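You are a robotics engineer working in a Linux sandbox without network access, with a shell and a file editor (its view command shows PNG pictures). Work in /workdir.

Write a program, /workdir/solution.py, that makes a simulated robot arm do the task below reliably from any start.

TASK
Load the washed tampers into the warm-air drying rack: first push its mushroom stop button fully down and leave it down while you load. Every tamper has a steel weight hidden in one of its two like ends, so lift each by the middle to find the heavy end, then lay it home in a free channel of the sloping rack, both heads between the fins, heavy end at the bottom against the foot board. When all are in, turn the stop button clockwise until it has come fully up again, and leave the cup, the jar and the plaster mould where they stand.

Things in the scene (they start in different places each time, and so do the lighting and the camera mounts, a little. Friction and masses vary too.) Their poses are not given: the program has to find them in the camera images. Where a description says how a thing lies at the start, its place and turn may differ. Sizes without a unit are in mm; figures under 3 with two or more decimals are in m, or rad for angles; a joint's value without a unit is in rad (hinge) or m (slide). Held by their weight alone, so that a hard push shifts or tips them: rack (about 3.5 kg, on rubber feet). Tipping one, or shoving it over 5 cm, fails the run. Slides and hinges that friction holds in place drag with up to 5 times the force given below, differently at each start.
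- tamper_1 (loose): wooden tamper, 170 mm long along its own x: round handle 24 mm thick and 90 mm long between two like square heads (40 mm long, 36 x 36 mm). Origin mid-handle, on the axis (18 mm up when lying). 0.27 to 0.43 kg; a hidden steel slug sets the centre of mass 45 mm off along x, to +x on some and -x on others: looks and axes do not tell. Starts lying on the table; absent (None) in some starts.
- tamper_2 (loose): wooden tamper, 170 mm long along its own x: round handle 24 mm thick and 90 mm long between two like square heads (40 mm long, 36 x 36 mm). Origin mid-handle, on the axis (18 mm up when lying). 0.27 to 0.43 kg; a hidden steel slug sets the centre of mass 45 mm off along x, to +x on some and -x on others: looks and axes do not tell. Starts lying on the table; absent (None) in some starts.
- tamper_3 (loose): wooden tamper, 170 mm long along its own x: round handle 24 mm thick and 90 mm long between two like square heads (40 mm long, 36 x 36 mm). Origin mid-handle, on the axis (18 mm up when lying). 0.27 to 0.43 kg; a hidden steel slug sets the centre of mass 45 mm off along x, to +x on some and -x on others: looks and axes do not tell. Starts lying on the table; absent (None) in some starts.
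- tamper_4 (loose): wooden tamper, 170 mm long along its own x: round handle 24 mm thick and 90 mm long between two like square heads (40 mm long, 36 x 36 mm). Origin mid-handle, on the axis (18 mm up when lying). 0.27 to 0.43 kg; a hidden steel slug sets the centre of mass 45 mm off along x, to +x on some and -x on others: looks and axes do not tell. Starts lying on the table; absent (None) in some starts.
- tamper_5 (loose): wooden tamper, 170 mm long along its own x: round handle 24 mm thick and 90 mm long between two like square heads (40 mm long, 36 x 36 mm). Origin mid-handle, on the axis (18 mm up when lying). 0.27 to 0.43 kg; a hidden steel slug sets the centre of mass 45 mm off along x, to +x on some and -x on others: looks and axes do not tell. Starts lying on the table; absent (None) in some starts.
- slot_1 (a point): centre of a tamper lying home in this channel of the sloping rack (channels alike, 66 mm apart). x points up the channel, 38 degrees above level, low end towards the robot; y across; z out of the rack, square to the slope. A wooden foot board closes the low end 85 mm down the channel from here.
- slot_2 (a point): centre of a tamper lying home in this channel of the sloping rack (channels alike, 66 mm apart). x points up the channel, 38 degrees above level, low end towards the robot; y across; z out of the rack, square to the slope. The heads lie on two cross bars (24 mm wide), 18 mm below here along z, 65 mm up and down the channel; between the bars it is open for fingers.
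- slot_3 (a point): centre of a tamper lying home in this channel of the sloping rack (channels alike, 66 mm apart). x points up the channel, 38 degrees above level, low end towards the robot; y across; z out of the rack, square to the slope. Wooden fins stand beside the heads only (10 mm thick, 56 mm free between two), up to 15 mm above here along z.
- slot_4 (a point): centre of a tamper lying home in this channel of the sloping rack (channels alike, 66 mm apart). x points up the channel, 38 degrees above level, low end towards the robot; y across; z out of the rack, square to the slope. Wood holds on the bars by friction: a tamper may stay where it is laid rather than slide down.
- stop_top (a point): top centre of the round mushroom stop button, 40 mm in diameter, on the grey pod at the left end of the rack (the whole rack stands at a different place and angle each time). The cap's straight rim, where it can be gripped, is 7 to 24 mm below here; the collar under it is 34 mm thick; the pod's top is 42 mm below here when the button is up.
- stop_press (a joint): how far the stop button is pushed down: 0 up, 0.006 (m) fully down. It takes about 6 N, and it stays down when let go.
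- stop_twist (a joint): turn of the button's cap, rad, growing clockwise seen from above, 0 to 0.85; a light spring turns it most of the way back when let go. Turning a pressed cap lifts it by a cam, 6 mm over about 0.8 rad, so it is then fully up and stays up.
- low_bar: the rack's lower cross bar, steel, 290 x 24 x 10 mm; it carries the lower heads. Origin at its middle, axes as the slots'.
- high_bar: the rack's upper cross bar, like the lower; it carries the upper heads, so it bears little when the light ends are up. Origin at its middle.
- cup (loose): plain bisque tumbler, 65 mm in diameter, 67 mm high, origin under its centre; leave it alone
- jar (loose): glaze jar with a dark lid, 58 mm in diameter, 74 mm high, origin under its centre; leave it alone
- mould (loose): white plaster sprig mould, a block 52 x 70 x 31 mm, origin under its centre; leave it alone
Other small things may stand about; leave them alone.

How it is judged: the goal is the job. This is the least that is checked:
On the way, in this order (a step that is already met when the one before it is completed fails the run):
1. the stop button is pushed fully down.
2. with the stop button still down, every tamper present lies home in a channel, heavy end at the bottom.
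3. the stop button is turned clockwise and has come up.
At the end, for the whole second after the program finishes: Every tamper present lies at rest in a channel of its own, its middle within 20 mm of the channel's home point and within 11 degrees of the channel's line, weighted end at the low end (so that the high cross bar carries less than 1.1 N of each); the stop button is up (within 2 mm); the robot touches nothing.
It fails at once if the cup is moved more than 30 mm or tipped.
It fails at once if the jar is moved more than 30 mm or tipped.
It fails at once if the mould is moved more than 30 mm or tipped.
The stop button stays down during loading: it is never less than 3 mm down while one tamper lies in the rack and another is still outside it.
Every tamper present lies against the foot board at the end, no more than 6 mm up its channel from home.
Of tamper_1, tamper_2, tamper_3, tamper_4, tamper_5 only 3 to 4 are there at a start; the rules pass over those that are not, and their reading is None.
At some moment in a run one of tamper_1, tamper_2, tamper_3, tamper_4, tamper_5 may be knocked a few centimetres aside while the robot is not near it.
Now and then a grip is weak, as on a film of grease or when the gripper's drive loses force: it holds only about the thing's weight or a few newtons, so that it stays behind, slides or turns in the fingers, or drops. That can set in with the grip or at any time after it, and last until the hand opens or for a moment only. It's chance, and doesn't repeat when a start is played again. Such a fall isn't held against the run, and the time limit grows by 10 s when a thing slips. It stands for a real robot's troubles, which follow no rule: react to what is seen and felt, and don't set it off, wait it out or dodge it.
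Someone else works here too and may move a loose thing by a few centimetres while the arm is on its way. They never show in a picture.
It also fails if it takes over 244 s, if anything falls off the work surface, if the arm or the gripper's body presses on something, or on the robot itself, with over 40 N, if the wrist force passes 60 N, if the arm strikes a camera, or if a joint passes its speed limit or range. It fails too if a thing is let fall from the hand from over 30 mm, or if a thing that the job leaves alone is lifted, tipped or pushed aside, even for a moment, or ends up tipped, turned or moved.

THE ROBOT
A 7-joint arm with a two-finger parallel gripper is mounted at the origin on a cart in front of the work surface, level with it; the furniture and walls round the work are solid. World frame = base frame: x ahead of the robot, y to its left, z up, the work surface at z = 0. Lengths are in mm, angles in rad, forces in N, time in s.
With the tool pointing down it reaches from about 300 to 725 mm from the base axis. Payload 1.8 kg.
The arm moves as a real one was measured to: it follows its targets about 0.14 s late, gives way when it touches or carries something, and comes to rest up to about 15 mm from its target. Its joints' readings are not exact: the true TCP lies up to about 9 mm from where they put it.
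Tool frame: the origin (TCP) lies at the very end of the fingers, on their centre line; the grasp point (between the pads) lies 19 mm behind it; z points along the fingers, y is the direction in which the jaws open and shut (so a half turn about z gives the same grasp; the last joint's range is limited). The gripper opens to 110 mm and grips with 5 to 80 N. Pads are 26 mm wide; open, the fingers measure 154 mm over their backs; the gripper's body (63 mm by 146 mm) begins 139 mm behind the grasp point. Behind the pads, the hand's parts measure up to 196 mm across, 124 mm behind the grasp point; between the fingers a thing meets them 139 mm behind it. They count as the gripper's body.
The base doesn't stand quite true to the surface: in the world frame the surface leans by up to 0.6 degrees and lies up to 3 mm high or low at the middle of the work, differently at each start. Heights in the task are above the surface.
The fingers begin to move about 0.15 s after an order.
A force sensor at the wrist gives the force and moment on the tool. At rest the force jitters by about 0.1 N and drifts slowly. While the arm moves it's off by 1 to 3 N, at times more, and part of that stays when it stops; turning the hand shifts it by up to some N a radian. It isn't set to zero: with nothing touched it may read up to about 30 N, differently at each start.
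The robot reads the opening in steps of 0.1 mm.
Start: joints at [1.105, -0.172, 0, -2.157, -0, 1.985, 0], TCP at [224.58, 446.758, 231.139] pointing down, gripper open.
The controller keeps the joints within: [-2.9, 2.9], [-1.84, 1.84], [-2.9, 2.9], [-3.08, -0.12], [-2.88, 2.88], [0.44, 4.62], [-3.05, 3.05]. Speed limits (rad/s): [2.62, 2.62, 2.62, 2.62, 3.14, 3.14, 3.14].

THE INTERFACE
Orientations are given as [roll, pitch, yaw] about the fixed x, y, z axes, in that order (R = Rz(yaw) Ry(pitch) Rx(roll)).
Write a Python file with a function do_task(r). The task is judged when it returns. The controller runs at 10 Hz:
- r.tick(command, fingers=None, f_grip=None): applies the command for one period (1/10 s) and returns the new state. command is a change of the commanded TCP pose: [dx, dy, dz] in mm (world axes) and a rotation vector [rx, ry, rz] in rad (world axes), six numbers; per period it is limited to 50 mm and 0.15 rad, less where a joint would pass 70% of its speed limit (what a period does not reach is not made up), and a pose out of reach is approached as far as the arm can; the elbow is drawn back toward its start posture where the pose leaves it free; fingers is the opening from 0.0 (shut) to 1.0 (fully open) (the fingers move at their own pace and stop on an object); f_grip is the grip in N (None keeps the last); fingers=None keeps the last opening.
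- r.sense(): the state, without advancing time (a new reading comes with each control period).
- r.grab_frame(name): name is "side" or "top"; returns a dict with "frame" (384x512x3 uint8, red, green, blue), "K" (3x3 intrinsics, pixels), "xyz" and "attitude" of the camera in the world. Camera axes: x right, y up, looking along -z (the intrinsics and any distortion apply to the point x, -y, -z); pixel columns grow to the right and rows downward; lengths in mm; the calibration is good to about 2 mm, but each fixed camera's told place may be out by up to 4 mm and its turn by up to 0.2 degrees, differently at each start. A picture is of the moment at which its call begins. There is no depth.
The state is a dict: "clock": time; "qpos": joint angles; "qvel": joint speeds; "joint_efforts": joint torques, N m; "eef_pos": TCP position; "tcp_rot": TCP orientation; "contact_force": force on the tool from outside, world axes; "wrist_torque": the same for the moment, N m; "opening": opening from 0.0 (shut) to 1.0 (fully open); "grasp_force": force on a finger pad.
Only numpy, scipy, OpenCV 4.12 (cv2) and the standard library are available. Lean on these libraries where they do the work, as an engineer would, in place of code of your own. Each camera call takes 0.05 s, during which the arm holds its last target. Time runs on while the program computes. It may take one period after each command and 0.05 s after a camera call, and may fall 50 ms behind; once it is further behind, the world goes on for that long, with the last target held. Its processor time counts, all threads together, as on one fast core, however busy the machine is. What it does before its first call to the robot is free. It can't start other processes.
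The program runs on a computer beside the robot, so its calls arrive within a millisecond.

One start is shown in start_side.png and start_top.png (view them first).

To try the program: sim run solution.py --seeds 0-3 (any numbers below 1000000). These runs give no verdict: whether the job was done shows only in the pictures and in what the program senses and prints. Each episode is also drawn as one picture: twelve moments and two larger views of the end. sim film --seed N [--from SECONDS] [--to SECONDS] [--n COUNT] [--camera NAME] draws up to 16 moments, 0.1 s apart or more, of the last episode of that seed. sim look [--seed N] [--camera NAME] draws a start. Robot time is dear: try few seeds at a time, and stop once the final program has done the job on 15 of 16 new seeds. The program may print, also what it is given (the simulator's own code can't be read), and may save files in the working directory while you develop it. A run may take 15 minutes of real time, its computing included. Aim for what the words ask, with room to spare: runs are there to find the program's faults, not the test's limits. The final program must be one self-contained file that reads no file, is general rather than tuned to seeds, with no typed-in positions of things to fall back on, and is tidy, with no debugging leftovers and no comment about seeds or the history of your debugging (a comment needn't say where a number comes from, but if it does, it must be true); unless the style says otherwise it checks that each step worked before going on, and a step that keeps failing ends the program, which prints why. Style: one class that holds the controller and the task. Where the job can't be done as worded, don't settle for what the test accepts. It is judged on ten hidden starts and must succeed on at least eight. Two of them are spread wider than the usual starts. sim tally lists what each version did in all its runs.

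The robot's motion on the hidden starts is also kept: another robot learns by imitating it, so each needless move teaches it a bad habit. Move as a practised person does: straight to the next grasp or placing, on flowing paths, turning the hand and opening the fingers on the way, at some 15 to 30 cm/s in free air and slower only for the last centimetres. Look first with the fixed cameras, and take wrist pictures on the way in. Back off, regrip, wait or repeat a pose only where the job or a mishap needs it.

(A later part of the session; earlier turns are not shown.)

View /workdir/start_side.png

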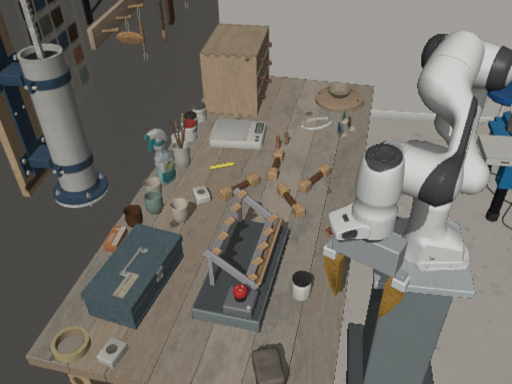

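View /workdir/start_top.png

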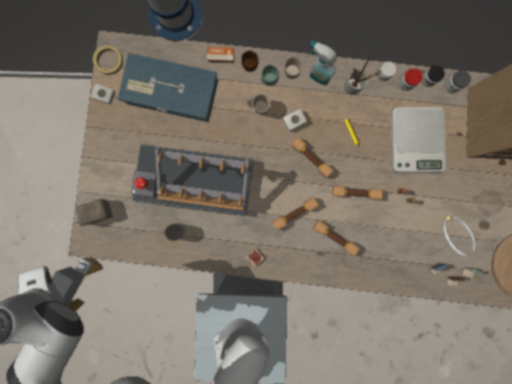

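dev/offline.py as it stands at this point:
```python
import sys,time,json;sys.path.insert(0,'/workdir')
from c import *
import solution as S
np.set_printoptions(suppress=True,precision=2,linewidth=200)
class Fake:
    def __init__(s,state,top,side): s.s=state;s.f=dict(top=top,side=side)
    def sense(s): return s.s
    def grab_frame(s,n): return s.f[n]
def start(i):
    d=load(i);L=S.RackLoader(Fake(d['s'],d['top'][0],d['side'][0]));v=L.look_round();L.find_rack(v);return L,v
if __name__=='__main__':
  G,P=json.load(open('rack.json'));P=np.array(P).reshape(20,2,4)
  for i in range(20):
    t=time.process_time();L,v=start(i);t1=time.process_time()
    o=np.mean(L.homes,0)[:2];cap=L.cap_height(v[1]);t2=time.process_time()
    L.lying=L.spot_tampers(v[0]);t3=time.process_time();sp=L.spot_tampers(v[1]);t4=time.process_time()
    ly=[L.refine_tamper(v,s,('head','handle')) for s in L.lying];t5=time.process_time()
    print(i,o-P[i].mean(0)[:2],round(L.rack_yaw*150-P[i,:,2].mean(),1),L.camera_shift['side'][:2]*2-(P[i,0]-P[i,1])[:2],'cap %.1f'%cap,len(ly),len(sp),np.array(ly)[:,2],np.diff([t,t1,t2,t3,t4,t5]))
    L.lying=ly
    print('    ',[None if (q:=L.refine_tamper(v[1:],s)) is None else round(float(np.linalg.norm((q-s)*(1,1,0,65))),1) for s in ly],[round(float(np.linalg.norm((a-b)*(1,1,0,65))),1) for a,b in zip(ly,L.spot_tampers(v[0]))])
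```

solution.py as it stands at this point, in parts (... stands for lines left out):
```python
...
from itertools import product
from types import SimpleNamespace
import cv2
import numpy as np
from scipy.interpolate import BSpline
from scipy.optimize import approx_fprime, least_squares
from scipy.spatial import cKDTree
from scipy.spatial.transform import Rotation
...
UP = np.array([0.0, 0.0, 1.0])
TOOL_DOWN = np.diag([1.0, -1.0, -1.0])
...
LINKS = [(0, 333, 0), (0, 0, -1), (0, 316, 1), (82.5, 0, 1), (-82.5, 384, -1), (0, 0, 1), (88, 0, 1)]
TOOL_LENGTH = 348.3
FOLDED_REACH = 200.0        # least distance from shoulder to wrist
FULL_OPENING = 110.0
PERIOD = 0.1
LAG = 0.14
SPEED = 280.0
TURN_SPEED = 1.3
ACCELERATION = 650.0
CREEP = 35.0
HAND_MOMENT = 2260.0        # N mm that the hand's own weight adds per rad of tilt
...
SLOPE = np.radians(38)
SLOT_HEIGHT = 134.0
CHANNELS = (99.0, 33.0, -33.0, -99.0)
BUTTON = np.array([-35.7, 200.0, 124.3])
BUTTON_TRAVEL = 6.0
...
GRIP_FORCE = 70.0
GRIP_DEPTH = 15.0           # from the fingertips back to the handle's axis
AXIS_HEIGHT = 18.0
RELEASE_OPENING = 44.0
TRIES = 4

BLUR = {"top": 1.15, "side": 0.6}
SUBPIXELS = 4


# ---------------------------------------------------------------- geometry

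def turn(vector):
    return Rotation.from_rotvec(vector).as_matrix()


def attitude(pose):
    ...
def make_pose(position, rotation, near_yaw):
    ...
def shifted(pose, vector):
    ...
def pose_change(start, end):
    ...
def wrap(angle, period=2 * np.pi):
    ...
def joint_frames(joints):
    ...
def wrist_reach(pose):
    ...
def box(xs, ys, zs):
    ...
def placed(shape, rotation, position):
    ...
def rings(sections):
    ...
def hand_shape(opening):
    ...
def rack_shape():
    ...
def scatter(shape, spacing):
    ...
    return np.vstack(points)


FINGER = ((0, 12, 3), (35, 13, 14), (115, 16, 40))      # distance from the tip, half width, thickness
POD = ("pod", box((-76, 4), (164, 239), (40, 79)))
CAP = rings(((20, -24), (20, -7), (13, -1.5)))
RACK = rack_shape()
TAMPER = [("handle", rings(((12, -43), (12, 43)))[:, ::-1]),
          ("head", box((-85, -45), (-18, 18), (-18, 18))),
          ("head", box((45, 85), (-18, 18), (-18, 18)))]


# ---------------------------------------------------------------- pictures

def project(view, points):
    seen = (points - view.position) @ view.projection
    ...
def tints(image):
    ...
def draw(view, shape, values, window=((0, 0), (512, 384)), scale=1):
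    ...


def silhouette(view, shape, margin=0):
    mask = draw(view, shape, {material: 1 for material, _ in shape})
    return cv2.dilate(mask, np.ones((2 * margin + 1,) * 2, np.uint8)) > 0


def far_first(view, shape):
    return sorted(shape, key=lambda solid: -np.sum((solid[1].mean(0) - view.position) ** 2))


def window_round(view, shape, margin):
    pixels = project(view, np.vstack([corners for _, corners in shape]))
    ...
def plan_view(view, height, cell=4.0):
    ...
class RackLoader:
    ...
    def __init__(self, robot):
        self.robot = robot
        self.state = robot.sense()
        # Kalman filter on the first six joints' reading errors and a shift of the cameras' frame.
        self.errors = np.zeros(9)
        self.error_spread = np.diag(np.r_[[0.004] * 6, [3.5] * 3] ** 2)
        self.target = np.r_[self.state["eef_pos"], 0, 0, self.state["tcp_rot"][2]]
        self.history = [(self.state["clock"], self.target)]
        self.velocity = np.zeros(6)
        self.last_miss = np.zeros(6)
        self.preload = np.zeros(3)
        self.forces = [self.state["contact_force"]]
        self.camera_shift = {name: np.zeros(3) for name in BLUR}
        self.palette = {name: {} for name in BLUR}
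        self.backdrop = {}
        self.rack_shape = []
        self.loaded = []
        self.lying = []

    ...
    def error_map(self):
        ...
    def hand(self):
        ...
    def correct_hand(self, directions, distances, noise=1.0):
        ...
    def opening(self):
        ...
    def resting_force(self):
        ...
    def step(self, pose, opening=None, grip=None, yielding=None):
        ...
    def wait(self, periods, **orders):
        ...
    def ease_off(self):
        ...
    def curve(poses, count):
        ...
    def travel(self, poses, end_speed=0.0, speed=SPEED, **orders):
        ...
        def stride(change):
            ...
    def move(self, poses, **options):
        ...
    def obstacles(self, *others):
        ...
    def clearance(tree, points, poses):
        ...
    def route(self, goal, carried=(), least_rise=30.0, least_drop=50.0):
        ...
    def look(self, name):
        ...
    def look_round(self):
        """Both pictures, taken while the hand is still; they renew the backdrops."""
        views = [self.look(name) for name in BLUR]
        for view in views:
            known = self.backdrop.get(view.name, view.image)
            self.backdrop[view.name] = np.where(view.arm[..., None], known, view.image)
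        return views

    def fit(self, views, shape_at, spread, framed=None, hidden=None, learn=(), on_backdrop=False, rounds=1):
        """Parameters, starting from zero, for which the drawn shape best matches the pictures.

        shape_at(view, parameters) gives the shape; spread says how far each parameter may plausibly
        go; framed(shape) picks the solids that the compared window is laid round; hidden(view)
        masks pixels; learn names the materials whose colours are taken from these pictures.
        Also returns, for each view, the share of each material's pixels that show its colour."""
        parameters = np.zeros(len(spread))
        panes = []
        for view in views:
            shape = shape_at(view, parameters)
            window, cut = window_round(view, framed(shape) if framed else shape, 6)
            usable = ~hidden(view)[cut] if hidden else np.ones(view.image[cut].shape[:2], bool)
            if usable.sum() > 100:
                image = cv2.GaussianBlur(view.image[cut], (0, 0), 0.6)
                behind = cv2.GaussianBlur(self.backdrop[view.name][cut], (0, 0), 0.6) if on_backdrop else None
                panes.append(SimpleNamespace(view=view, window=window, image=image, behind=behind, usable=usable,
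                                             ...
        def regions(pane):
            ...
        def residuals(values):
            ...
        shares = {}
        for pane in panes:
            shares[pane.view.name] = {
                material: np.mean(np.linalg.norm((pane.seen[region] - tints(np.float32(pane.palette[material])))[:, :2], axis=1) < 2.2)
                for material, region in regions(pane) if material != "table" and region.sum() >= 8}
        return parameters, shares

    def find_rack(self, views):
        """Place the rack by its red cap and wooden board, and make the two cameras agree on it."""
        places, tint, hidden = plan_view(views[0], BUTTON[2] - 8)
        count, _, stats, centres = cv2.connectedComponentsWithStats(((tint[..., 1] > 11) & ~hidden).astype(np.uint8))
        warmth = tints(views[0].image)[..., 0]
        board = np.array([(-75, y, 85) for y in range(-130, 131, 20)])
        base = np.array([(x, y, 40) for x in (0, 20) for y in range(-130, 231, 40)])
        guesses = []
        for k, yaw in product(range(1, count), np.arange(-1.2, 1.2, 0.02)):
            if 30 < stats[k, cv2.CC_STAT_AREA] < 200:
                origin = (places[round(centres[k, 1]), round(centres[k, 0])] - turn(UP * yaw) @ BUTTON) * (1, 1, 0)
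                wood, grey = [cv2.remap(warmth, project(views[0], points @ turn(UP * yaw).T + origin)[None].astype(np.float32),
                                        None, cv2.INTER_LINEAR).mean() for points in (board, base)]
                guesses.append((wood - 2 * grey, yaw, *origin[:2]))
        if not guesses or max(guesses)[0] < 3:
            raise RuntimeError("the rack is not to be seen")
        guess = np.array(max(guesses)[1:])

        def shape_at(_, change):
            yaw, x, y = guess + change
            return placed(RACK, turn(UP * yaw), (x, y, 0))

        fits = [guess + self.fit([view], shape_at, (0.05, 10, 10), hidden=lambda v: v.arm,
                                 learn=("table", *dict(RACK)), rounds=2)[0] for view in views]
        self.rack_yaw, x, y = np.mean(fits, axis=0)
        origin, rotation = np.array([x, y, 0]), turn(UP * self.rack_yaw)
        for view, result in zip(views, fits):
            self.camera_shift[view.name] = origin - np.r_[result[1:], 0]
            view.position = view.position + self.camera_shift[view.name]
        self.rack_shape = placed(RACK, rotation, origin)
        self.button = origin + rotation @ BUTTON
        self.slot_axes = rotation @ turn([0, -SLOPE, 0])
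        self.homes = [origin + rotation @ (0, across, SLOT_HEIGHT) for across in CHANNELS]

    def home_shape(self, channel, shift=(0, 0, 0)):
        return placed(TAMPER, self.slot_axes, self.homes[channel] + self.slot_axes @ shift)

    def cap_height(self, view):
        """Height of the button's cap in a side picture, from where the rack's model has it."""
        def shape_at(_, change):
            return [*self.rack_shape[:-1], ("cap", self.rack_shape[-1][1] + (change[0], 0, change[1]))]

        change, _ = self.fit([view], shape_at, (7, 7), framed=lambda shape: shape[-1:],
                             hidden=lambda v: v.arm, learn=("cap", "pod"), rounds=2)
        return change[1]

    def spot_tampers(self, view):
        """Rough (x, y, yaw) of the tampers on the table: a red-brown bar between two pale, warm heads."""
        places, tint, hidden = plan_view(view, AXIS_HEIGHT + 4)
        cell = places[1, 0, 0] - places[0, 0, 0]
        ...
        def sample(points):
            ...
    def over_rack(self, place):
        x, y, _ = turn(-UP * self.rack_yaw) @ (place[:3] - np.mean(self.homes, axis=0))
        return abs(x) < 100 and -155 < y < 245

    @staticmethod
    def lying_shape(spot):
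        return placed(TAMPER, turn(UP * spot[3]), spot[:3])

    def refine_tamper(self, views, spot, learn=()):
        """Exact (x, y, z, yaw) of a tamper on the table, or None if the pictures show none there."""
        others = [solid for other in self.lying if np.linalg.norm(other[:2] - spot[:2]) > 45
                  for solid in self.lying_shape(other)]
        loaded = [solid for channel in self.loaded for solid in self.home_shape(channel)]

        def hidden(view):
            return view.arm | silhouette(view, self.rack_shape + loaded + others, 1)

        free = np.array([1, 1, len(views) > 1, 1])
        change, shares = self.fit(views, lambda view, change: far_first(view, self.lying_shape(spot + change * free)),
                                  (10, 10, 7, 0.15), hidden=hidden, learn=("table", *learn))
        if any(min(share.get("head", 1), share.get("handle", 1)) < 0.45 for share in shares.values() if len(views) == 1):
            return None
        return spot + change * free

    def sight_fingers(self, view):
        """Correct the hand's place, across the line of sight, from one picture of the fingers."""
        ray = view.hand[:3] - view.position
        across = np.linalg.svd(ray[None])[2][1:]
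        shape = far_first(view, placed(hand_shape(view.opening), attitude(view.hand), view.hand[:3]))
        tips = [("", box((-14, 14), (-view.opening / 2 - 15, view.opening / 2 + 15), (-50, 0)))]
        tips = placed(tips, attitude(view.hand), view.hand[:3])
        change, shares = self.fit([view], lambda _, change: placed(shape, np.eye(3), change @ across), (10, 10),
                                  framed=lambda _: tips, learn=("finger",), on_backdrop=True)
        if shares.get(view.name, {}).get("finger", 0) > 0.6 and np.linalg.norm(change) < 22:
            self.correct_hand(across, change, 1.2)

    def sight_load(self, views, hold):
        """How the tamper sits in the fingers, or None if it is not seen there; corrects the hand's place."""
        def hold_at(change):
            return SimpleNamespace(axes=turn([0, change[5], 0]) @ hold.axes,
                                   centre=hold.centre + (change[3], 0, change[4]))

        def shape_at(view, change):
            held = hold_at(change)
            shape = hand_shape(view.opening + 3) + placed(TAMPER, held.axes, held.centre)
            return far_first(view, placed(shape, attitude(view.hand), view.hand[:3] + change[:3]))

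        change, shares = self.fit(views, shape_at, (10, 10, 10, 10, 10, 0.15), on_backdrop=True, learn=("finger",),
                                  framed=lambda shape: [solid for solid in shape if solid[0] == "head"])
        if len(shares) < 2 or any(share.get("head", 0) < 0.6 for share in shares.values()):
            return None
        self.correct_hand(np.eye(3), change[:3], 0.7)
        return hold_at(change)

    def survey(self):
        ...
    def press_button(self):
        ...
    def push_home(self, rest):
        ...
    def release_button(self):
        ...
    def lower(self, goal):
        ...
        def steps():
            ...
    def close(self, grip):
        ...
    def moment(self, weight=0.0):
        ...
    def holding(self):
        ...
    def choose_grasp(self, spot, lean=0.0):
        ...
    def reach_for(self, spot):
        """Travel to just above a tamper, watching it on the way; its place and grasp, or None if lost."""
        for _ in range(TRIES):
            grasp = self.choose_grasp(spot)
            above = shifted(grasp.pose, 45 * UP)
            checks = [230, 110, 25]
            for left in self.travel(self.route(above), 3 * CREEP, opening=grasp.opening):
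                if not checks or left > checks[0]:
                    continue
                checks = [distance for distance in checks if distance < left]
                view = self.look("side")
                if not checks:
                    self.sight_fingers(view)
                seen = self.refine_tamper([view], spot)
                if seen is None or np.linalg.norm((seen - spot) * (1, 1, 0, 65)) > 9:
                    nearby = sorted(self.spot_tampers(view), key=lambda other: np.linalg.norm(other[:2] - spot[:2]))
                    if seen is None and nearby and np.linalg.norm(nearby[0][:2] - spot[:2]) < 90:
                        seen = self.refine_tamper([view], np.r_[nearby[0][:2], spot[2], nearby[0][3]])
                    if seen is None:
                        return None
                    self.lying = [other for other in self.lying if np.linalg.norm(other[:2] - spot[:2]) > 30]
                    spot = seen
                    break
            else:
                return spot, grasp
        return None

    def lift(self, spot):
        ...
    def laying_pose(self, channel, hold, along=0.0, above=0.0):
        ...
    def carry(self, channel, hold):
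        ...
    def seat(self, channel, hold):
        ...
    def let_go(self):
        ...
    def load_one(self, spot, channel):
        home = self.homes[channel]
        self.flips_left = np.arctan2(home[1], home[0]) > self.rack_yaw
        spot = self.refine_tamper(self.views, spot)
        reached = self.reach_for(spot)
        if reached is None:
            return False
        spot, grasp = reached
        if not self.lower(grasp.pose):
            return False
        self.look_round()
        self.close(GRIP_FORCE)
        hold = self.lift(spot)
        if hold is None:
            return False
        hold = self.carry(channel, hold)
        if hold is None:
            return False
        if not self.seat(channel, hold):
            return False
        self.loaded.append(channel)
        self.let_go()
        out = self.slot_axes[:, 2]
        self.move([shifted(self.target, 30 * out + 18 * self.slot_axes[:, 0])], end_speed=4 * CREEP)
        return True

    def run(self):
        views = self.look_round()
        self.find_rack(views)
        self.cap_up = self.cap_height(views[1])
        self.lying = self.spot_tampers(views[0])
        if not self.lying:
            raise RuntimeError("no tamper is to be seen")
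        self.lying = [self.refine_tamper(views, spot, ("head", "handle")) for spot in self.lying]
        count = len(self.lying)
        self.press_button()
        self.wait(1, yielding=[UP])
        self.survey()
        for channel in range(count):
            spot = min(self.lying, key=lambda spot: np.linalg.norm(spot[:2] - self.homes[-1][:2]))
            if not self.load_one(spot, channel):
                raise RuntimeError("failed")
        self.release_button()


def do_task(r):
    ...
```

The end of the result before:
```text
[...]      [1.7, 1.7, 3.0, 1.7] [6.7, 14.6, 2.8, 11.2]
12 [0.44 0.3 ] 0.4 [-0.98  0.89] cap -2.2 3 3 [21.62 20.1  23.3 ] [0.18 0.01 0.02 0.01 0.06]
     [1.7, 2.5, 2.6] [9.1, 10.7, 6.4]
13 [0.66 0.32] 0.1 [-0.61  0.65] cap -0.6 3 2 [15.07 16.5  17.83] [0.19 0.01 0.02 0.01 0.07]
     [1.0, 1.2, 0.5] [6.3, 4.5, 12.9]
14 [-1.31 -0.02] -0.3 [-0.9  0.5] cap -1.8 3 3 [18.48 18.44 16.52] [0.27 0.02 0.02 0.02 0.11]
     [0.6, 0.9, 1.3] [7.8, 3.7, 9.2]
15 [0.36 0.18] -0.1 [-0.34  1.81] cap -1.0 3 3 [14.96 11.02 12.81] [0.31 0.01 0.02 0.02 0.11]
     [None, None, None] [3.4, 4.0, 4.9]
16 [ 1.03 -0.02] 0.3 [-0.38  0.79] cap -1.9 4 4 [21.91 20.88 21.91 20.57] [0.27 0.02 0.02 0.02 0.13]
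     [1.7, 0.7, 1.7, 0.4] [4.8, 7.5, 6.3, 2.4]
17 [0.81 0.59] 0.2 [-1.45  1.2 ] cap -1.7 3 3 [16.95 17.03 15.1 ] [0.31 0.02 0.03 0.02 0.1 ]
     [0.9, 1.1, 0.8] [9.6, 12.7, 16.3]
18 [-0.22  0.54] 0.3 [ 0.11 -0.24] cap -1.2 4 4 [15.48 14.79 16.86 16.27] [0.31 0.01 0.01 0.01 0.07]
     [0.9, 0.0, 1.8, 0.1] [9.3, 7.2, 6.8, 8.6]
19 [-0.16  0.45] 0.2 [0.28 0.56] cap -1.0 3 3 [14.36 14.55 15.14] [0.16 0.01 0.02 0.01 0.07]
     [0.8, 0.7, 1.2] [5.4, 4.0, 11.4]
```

```bash
cd /workdir/dev; cat > ov.py <<'E'
from offline import *
def overlay(view,shape,z=6,m=8,frame=None,img=None):
    w,cut=S.window_round(view,frame or shape,m);im=cv2.resize((view.image if img is None else img)[cut][...,::-1].clip(0,255).astype('u1'),None,fx=z,fy=z,interpolation=cv2.INTER_CUBIC)
    for mat,c in shape:
        p=((S.project(view,c)-w[0]+.5)*z-.5).round().astype('i4');cv2.polylines(im,[cv2.convexHull(p)],True,dict(finger=(255,255,0),body=(255,0,255)).get(mat,(0,255,0)),1)
    return im
def sheet(rows,name='/tmp/a.png'):
    R=[]
    for r in rows:
        h=max(i.shape[0] for i in r);R.append(np.hstack([np.pad(i,((0,h-i.shape[0]+3),(0,3),(0,0))) for i in r]))
    w=max(r.shape[1] for r in R);cv2.imwrite(name,np.vstack([np.pad(r,((0,0),(0,w-r.shape[1]),(0,0))) for r in R]))
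if __name__=='__main__':
  rows=[]
  for i in(2,5,9):
    L,v=start(i);L.lying=L.spot_tampers(v[0]);ly=[L.refine_tamper(v,s,('head','handle')) for s in L.lying]
    sh=[x for s in ly for x in L.lying_shape(s)];rows.append([overlay(v[0],sh,5),overlay(v[1],sh,7)])
    print({k:(np.round(c),S.tints(np.float32(c))) for k,c in L.palette['side'].items() if k in('head','handle','table')})
  sheet(rows)
E
python3 ov.py
```

View /tmp/a.png

```text
{'table': (array([159., 146., 129.]), array([ 2.26,  1.23, 15.25], dtype=float32)), 'head': (array([155., 130.,  97.]), array([ 4.92,  2.47, 14.94], dtype=float32)), 'handle': (array([117.,  92.,  61.]), array([ 6.68,  3.52, 14.1 ], dtype=float32))}
{'table': (array([182., 165., 146.]), array([ 2.42,  1.35, 15.56], dtype=float32)), 'head': (array([185., 166., 133.]), array([ 3.48,  1.55, 15.52], dtype=float32)), 'handle': (array([145., 118.,  87.]), array([ 5.38,  2.99, 14.72], dtype=float32))}
{'table': (array([179., 170., 158.]), array([ 1.36,  0.73, 15.63], dtype=float32)), 'head': (array([121., 104.,  89.]), array([ 3.24,  2.1 , 14.47], dtype=float32)), 'handle': (array([99., 76., 62.]), array([ 5.03,  3.83, 13.79], dtype=float32))}
```

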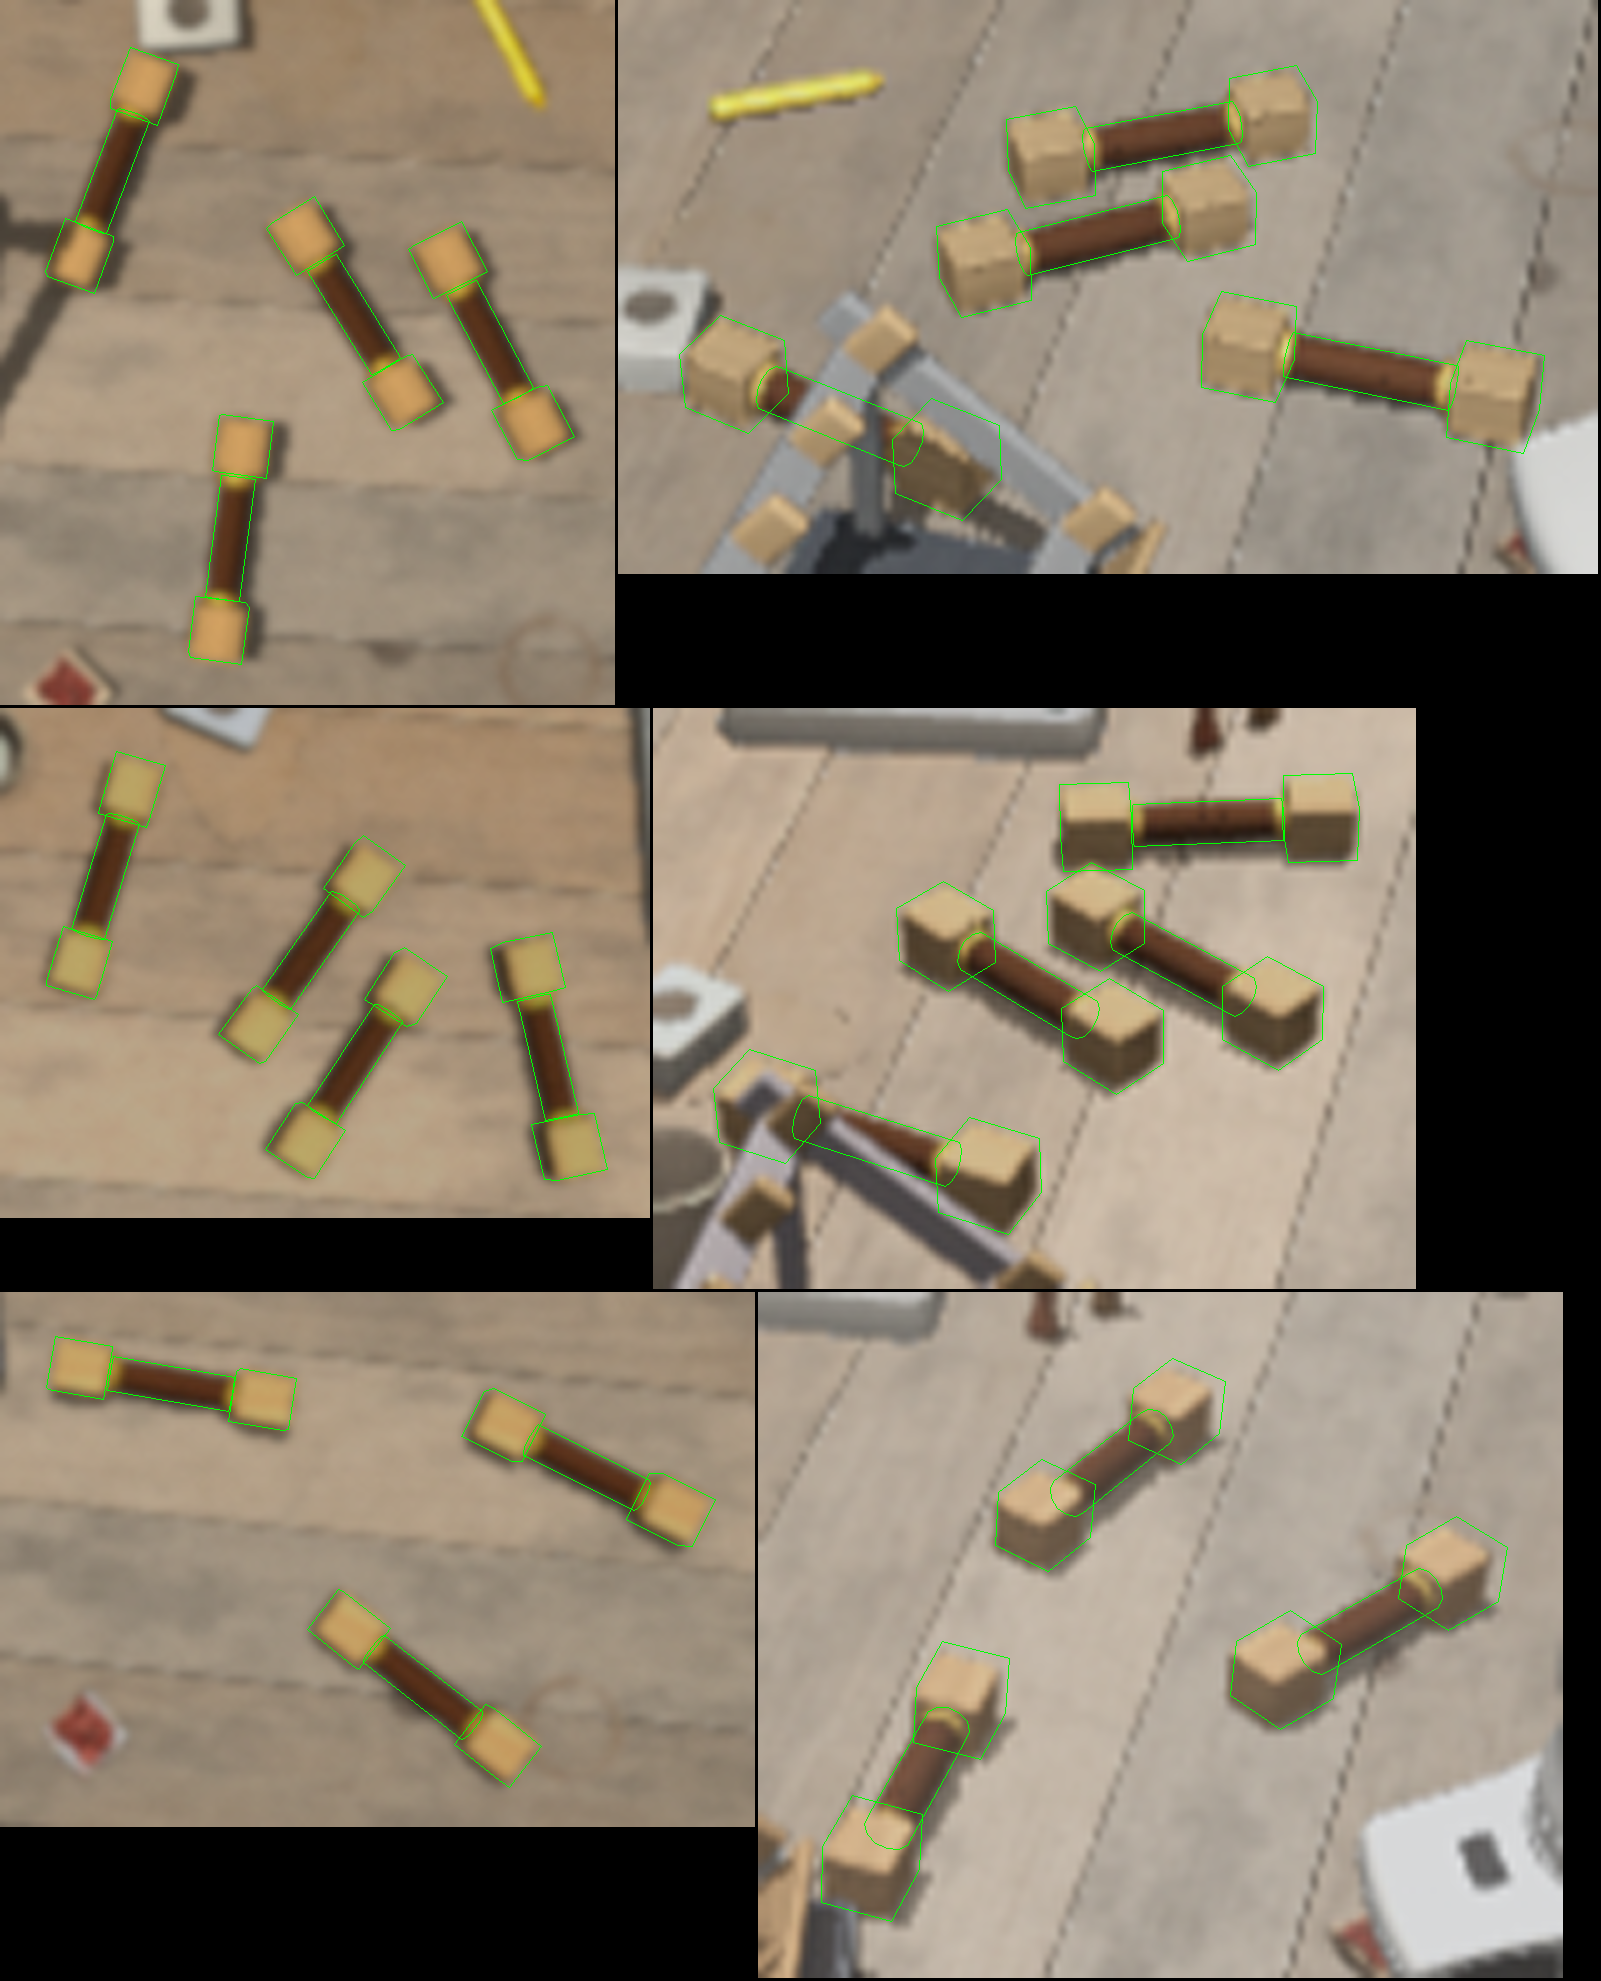

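```bash
cd /workdir; python3 - <<'E'
s=open('solution.py').read()
def rep(a,b):
    global s
    assert s.count(a)==1,a
    s=s.replace(a,b)
rep('''TAMPER = [("handle", rings(((12, -43), (12, 43)))[:, ::-1]),
          ("head", box((-85, -45), (-18, 18), (-18, 18))),
          ("head", box((45, 85), (-18, 18), (-18, 18)))]''','''TAMPER = [("handle", rings(((12, -38), (12, 38)))[:, ::-1]),
          *[("head", rings(((13, 39 * end), (13, 45 * end)))[:, ::-1]) for end in (-1, 1)],
          *[("head", box((45 * end, 85 * end), (-18, 18), (-18, 18))) for end in (-1, 1)]]''')
a=s.index('    def fit(self');b=s.index('    def find_rack')
s=s[:a]+'''    def learn_colours(self, view, shape, materials, hidden):
        for material, region in regions(view, shape, ~hidden).items():
            if material in materials:
                self.palette[view.name][material] = np.median(view.image[region], axis=0).tolist()

    def fit(self, views, shape_at, spread, hidden=None, framed=None, on_backdrop=False):
        """Parameters, starting from zero, for which the drawn shape best matches the pictures.

        shape_at(view, parameters) gives the shape; spread says how far each parameter may plausibly
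        go; hidden(view) masks pixels; framed(shape) picks the solids round which to compare.
        Also returns, for each view, the share of each material's pixels that show its colour."""
        panes = []
        for view in views:
            shape = shape_at(view, np.zeros(len(spread)))
            window, cut = window_round(view, framed(shape) if framed else shape, 6)
            usable = np.zeros(view.arm.shape, bool)
            usable[cut] = ~hidden(view)[cut] if hidden else True
            usable &= silhouette(view, shape, 5)
            around = usable & ~silhouette(view, shape, 2)
            if usable.sum() < 100 or not (on_backdrop or around.any()):
                continue
            if on_backdrop:
                behind = cv2.GaussianBlur(self.backdrop[view.name][cut], (0, 0), 0.6)
            else:
                behind = np.broadcast_to(np.median(view.image[around], axis=0), view.image[cut].shape)
            panes.append(SimpleNamespace(view=view, window=window, cut=cut, usable=usable, behind=behind,
                                         compared=np.flatnonzero(usable[cut]), palette=self.palette[view.name],
                                         seen=tints(cv2.GaussianBlur(view.image[cut], (0, 0), 0.6))))

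        def residuals(values):
            rows = [0.7 * values / spread]
            for pane in panes:
                colours = {material: (*colour, 255) for material, colour in pane.palette.items()}
                drawn = draw(pane.view, shape_at(pane.view, values), colours, pane.window, SUBPIXELS)
                drawn = cv2.resize(drawn, pane.seen.shape[1::-1], interpolation=cv2.INTER_AREA)
                drawn = cv2.GaussianBlur(drawn.astype(np.float32), (0, 0), np.hypot(BLUR[pane.view.name], 0.6))
                image = drawn[..., :3] + (1 - drawn[..., 3:] / 255) * pane.behind
                rows.append((tints(image) - pane.seen).reshape(-1, 3)[pane.compared].ravel())
            return np.concatenate(rows)

        def slopes(values):
            steps = np.divide(spread, 6)
            return approx_fprime(values - steps / 2, residuals, steps)

        best = least_squares(residuals, np.zeros(len(spread)), slopes, x_scale=spread, loss="soft_l1",
                             max_nfev=8, ftol=1e-3).x
        shares = {}
        for pane in panes:
            shares[pane.view.name] = share = {}
            for material, region in regions(pane.view, shape_at(pane.view, best), pane.usable).items():
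                seen = pane.seen[region[pane.cut]]
                off_own, off_behind = [np.linalg.norm((seen - tints(colour))[:, :2], axis=1) for colour in
                                       (np.float32(pane.palette[material]), pane.behind[region[pane.cut]])]
                share[material] = np.mean(off_own < np.minimum(3.0, off_behind + 0.5))
        return best, shares

'''+s[b:]
rep('''def far_first(''','''def regions(view, shape, usable):
    """The pixels of each material that is in sight, away from its edges where there is room."""
    numbers = {material: k + 1 for k, material in enumerate(dict(shape))}
    labels = draw(view, shape, numbers)[..., 0]
    found = {}
    for material, number in numbers.items():
        core = (cv2.erode((labels == number).astype(np.uint8), np.ones((3, 3), np.uint8)) > 0) & usable
        if core.sum() >= 12:
            found[material] = core
    return found


def far_first(''')
rep('''self.palette = {name: {} for name in BLUR}''','''self.palette = {name: dict.fromkeys(MATERIALS, (120, 120, 120)) for name in BLUR}''')
rep('''SUBPIXELS = 4
''','''SUBPIXELS = 4
MATERIALS = ("base", "steel", "wood", "pod", "cap", "head", "handle", "finger", "body")
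''')
rep('''        fits = [guess + self.fit([view], shape_at, (0.05, 10, 10), hidden=lambda v: v.arm,
                                 learn=("table", *dict(RACK)), rounds=2)[0] for view in views]
''','''        fits = []
        for view in views:
            for _ in range(2):
                self.learn_colours(view, shape_at(view, 0), dict(RACK), view.arm)
                guess = guess + self.fit([view], shape_at, (0.05, 10, 10), lambda v: v.arm)[0]
            fits.append(guess)
''')
rep('''        change, _ = self.fit([view], shape_at, (7, 7), framed=lambda shape: shape[-1:],
                             hidden=lambda v: v.arm, learn=("cap", "pod"), rounds=2)
''','''        self.learn_colours(view, self.rack_shape, ("cap", "pod"), view.arm)
        change, _ = self.fit([view], shape_at, (7, 7), framed=lambda shape: shape[-1:], on_backdrop=True)
''')
a=s.index('    def refine_tamper');b=s.index('    def sight_fingers')
s=s[:a]+'''    def behind_things(self, view, others=()):
        """Pixels in which the arm, the rack or its load may hide the table."""
        loaded = [solid for channel in self.loaded for solid in self.home_shape(channel)]
        return view.arm | silhouette(view, [*self.rack_shape, *loaded, *others], 1)

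    def refine_tamper(self, views, spot):
        """Exact (x, y, z, yaw) of a tamper on the table, and whether the pictures bear it out."""
        others = [solid for other in self.lying if np.linalg.norm(other[:2] - spot[:2]) > 45
                  for solid in self.lying_shape(other)]
        free = np.array([1, 1, len(views) > 1, 1])
        change, shares = self.fit(views, lambda view, change: far_first(view, self.lying_shape(spot + change * free)),
                                  (10, 10, 7, 0.15), lambda view: self.behind_things(view, others))
        return spot + change * free, all(part > 0.5 for share in shares.values() for part in share.values())

    def find_tampers(self, views):
        """Place the tampers at the start, and learn their colours."""
        self.lying = self.spot_tampers(views[0])
        if not self.lying:
            raise RuntimeError("no tamper is to be seen")
        for refine in (True, False):
            shape = [solid for spot in self.lying for solid in self.lying_shape(spot)]
            for view in views:
                self.learn_colours(view, far_first(view, shape), dict(TAMPER), self.behind_things(view))
            if refine:
                self.lying = [self.refine_tamper(views, spot)[0] for spot in self.lying]

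'''+s[b:]
rep('''        change, shares = self.fit([view], lambda _, change: placed(shape, np.eye(3), change @ across), (10, 10),
                                  framed=lambda _: tips, learn=("finger",), on_backdrop=True)''','''        self.learn_colours(view, shape, ("finger", "body"), view.links)
        change, shares = self.fit([view], lambda _, change: placed(shape, np.eye(3), change @ across), (10, 10),
                                  framed=lambda _: tips, on_backdrop=True)''')
rep('''        change, shares = self.fit(views, shape_at, (10, 10, 10, 10, 10, 0.15), on_backdrop=True, learn=("finger",),''','''        for view in views:
            self.learn_colours(view, shape_at(view, np.zeros(6)), ("finger", "body"), view.links)
        change, shares = self.fit(views, shape_at, (10, 10, 10, 10, 10, 0.15), on_backdrop=True,''')
rep('''                seen = self.refine_tamper([view], spot)
                if seen is None or np.linalg.norm((seen - spot) * (1, 1, 0, 65)) > 9:
                    nearby = sorted(self.spot_tampers(view), key=lambda other: np.linalg.norm(other[:2] - spot[:2]))
                    if seen is None and nearby and np.linalg.norm(nearby[0][:2] - spot[:2]) < 90:
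                        seen = self.refine_tamper([view], np.r_[nearby[0][:2], spot[2], nearby[0][3]])
                    if seen is None:''','''                seen, there = self.refine_tamper([view], spot)
                if not there or np.linalg.norm((seen - spot) * (1, 1, 0, 65)) > 9:
                    nearby = sorted(self.spot_tampers(view), key=lambda other: np.linalg.norm(other[:2] - spot[:2]))
                    if not there and nearby and np.linalg.norm(nearby[0][:2] - spot[:2]) < 90:
                        seen, there = self.refine_tamper([view], np.r_[nearby[0][:2], spot[2], nearby[0][3]])
                    if not there:''')
rep('spot = self.refine_tamper(self.views, spot)','spot, _ = self.refine_tamper(self.views, spot)')
rep('''        self.lying = self.spot_tampers(views[0])
        if not self.lying:
            raise RuntimeError("no tamper is to be seen")
        self.lying = [self.refine_tamper(views, spot, ("head", "handle")) for spot in self.lying]
''','''        self.find_tampers(views)
''')
open('solution.py','w').write(s)
s=open('dev/offline.py').read()
rep("ly=[L.refine_tamper(v,s,('head','handle')) for s in L.lying]","L.find_tampers(v);ly=L.lying")
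s=s[:s.index("    print('    '")]+"    print('    ',[(round(float(np.linalg.norm((q[0]-s)*(1,1,0,65))),1),q[1],L.refine_tamper(v[1:],s+[25,20,0,.2])[1]) for s in ly for q in [L.refine_tamper(v[1:],s)]])\n"
open('dev/offline.py','w').write(s)
E
cd dev; cat > fing.py <<'E'
from ov import *
L,v=start(1);L.find_tampers(v)
V=[]
for fn,ks in(('exp1',[1,3,4,5,12]),('exp2',[1,2,3,5,6])):
    log,fr=pickle.load(open(f'../data/{fn}.pkl','rb'))
    for k in ks:
        L.state=fr[k][1];L.robot.f=dict(top=fr[k][2],side=fr[k][3])
        V.append(L.look('side'))
        if (fn,k) in(('exp1',12),('exp2',2),('exp2',3),('exp2',5)):V.append(L.look('top'))
def shp(w,o): return S.far_first(w,S.placed(S.hand_shape(w.opening),S.attitude(w.hand),w.hand[:3]+o))
fing=lambda sh:[x for x in sh if x[0]=='finger']
offs=[np.zeros(3) for w in V];F=np.array(S.FINGER,float)
for it in range(5):
    for i,w in enumerate(V):
        L.learn_colours(w,shp(w,offs[i]),('finger','body'),w.links&False)
        ac=np.linalg.svd((w.hand[:3]-w.position)[None])[2][1:]
        c,sh=L.fit([w],lambda _,c:shp(w,offs[i]+c@ac),(10,10),framed=fing,on_backdrop=True);offs[i]=offs[i]+c@ac
    for i,w in enumerate(V):w.o=offs[i]
    def at(w,c):
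        G=F.copy();G[:,1:]+=c[:6].reshape(3,2);G[2,0]+=c[6];S.FINGER=G;return shp(w,w.o)
    c,_=L.fit([w for w in V if w.opening>5],at,(6,)*7,framed=fing,on_backdrop=True);at(V[0],c);F=S.FINGER;print(F.ravel())
print(np.array(offs))
ims=[overlay(w,shp(w,w.o),5,frame=fing(shp(w,w.o))) for w in V];sheet([ims[:5],ims[5:10],ims[10:]])
E
export OMP_NUM_THREADS=1 OPENBLAS_NUM_THREADS=1; python3 offline.py; python3 fing.py
```

View /tmp/a.png

```text
0 [0.49 0.24] 0.2 [0.01 1.47] cap -0.9 4 4 [11.56 11.91 13.46 10.52] [0.28 0.01 0.03 0.02 0.13]
     [(2.5, True, True), (0.9, True, True), (2.1, True, True), (1.8, True, True)]
1 [0.22 0.52] 0.1 [0.37 0.51] cap -1.4 4 4 [19.29 19.51 19.41 21.16] [0.21 0.01 0.02 0.01 0.12]
     [(0.0, True, True), (0.6, True, True), (0.1, True, True), (0.3, True, True)]
2 [0.45 0.65] 0.3 [-0.26  0.51] cap -0.4 4 3 [ 8.06  9.67  9.3  11.47] [0.21 0.01 0.02 0.01 0.13]
     [(3.1, True, True), (1.5, True, True), (1.1, True, True), (0.0, True, True)]
3 [0.36 0.63] 0.4 [-0.21 -0.06] cap -1.6 4 4 [20.52 19.21 20.94 19.18] [0.19 0.01 0.02 0.01 0.11]
     [(1.5, True, True), (0.9, True, True), (2.1, True, True), (1.5, True, True)]
4 [ 0.52 -0.25] 0.1 [-0.95  1.85] cap -1.0 4 3 [18.3  15.73 14.6  16.79] [0.19 0.01 0.02 0.01 0.12]
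     [(2.4, True, True), (2.0, True, True), (3.8, True, True), (1.0, True, True)]
5 [0.16 0.23] 0.1 [0.18 1.32] cap -0.2 4 3 [11.53 12.05 11.75 11.94] [0.18 0.01 0.01 0.01 0.13]
     [(1.8, True, True), (1.1, True, True), (0.2, True, True), (3.1, True, True)]
6 [0.81 0.53] 0.2 [-0.82  0.85] cap -0.9 3 3 [15.98 16.49 17.24] [0.18 0.01 0.01 0.01 0.1 ]
     [(0.0, True, True), (1.9, True, True), (0.7, True, True)]
7 [0.36 0.19] 0.2 [-0.77  1.14] cap -1.4 3 2 [14.85 12.36 16.4 ] [0.22 0.01 0.01 0.01 0.1 ]
     [(1.0, True, True), (2.8, True, True), (0.0, True, True)]
8 [-0.1   0.05] -0.1 [0.16 0.93] cap -0.9 4 3 [21.37 20.73 18.08 20.57] [0.19 0.01 0.01 0.01 0.12]
     [(1.7, True, True), (3.1, True, True), (3.4, True, True), (2.8, True, True)]
9 [ 0.92 -0.  ] 0.1 [0.32 2.05] cap 0.1 3 3 [20.11 19.35 21.94] [0.2  0.01 0.02 0.01 0.09]
     [(5.0, True, True), (5.6, True, True), (4.3, True, True)]
10 [ 0.45 -0.37] 0.2 [0.15 1.51] cap -0.0 3 2 [12.48 15.2  17.21] [0.24 0.01 0.03 0.01 0.15]
     [(2.1, True, True), (0.7, True, True), (0.8, True, True)]
11 [1.48 0.35] 0.3 [-0.42 -0.96] cap -1.1 4 2 [18.37 18.31 18.13 22.19] [0.35 0.01 0.03 0.02 0.21]
     [(3.1, True, True), (1.9, True, True), (2.9, True, True), (2.0, True, True)]
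12 [0.38 0.49] 0.3 [-1.05  0.77] cap -1.6 3 3 [21.93 19.93 20.97] [0.3  0.02 0.02 0.02 0.17]
     [(1.6, True, True), (2.0, True, True), (3.7, True, True)]
13 [0.51 0.24] -0.1 [-0.1   1.18] cap -0.9 3 2 [14.44 16.08 17.09] [0.34 0.01 0.02 0.02 0.16]
     [(0.9, True, True), (0.6, True, True), (0.5, True, True)]
14 [-0.91  0.16] -0.1 [-0.83  0.37] cap -1.4 3 3 [19.63 18.38 17.87] [0.28 0.01 0.02 0.02 0.16]
     [(1.0, True, True), (0.1, True, True), (1.4, True, True)]
15 [0.48 0.24] 0.0 [-0.11  1.8 ] cap -0.2 3 3 [15.44 12.27 11.92] [0.32 0.01 0.01 0.01 0.13]
     [(0.8, True, False), (0.8, True, True), (0.8, True, True)]
16 [1.08 0.07] 0.4 [-0.02  0.82] cap -1.9 4 4 [20.77 21.22 21.98 20.96] [0.32 0.02 0.02 0.02 0.19]
     [(1.3, True, True), (0.6, True, True), (1.0, True, True), (0.0, True, True)]
17 [0.82 0.91] 0.2 [-1.23  0.51] cap -0.7 3 3 [18.38 17.26 15.76] [0.31 0.01 0.03 0.02 0.14]
     [(0.0, True, True), (1.1, True, True), (0.4, True, True)]
18 [-0.27  0.55] 0.2 [ 0.18 -0.3 ] cap -1.5 4 4 [15.5  15.07 17.79 16.21] [0.31 0.01 0.02 0.02 0.2 ]
     [(0.0, True, True), (0.3, True, True), (0.9, True, True), (1.6, True, True)]
19 [-0.05  0.42] 0.2 [0.12 0.31] cap -0.6 3 3 [14.44 14.61 16.  ] [0.27 0.01 0.03 0.02 0.15]
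     [(0.6, True, True), (0.0, True, True), (1.4, True, True)]
[  0.    12.36   4.74  35.    12.73  22.26 116.47  12.45  44.86]
[  0.    12.26   4.34  35.    12.43  22.65 115.9   12.24  44.74]
[  0.    12.26   4.34  35.    12.43  22.65 115.9   12.24  44.74]
[  0.    12.26   4.34  35.    12.43  22.65 115.9   12.24  44.74]
[  0.    12.26   4.34  35.    12.43  22.65 115.9   12.24  44.74]
[[-3.68 -2.22  1.37]
 [-3.04 -4.39  3.64]
 [-6.43 -1.51  1.25]
 [-6.76 -1.52  1.15]
 [-7.38 -1.37  0.34]
 [-7.25 -2.37 -0.34]
 [-0.45 -1.5   1.73]
 [-7.76  0.65 -2.55]
 [-8.67  2.56 -0.44]
 [-8.99  0.1  -1.95]
 [-9.15  3.03 -0.56]
 [-8.92 -0.5  -1.17]
 [-8.84  1.5  -0.41]
 [-8.35  0.16 -2.01]]
```

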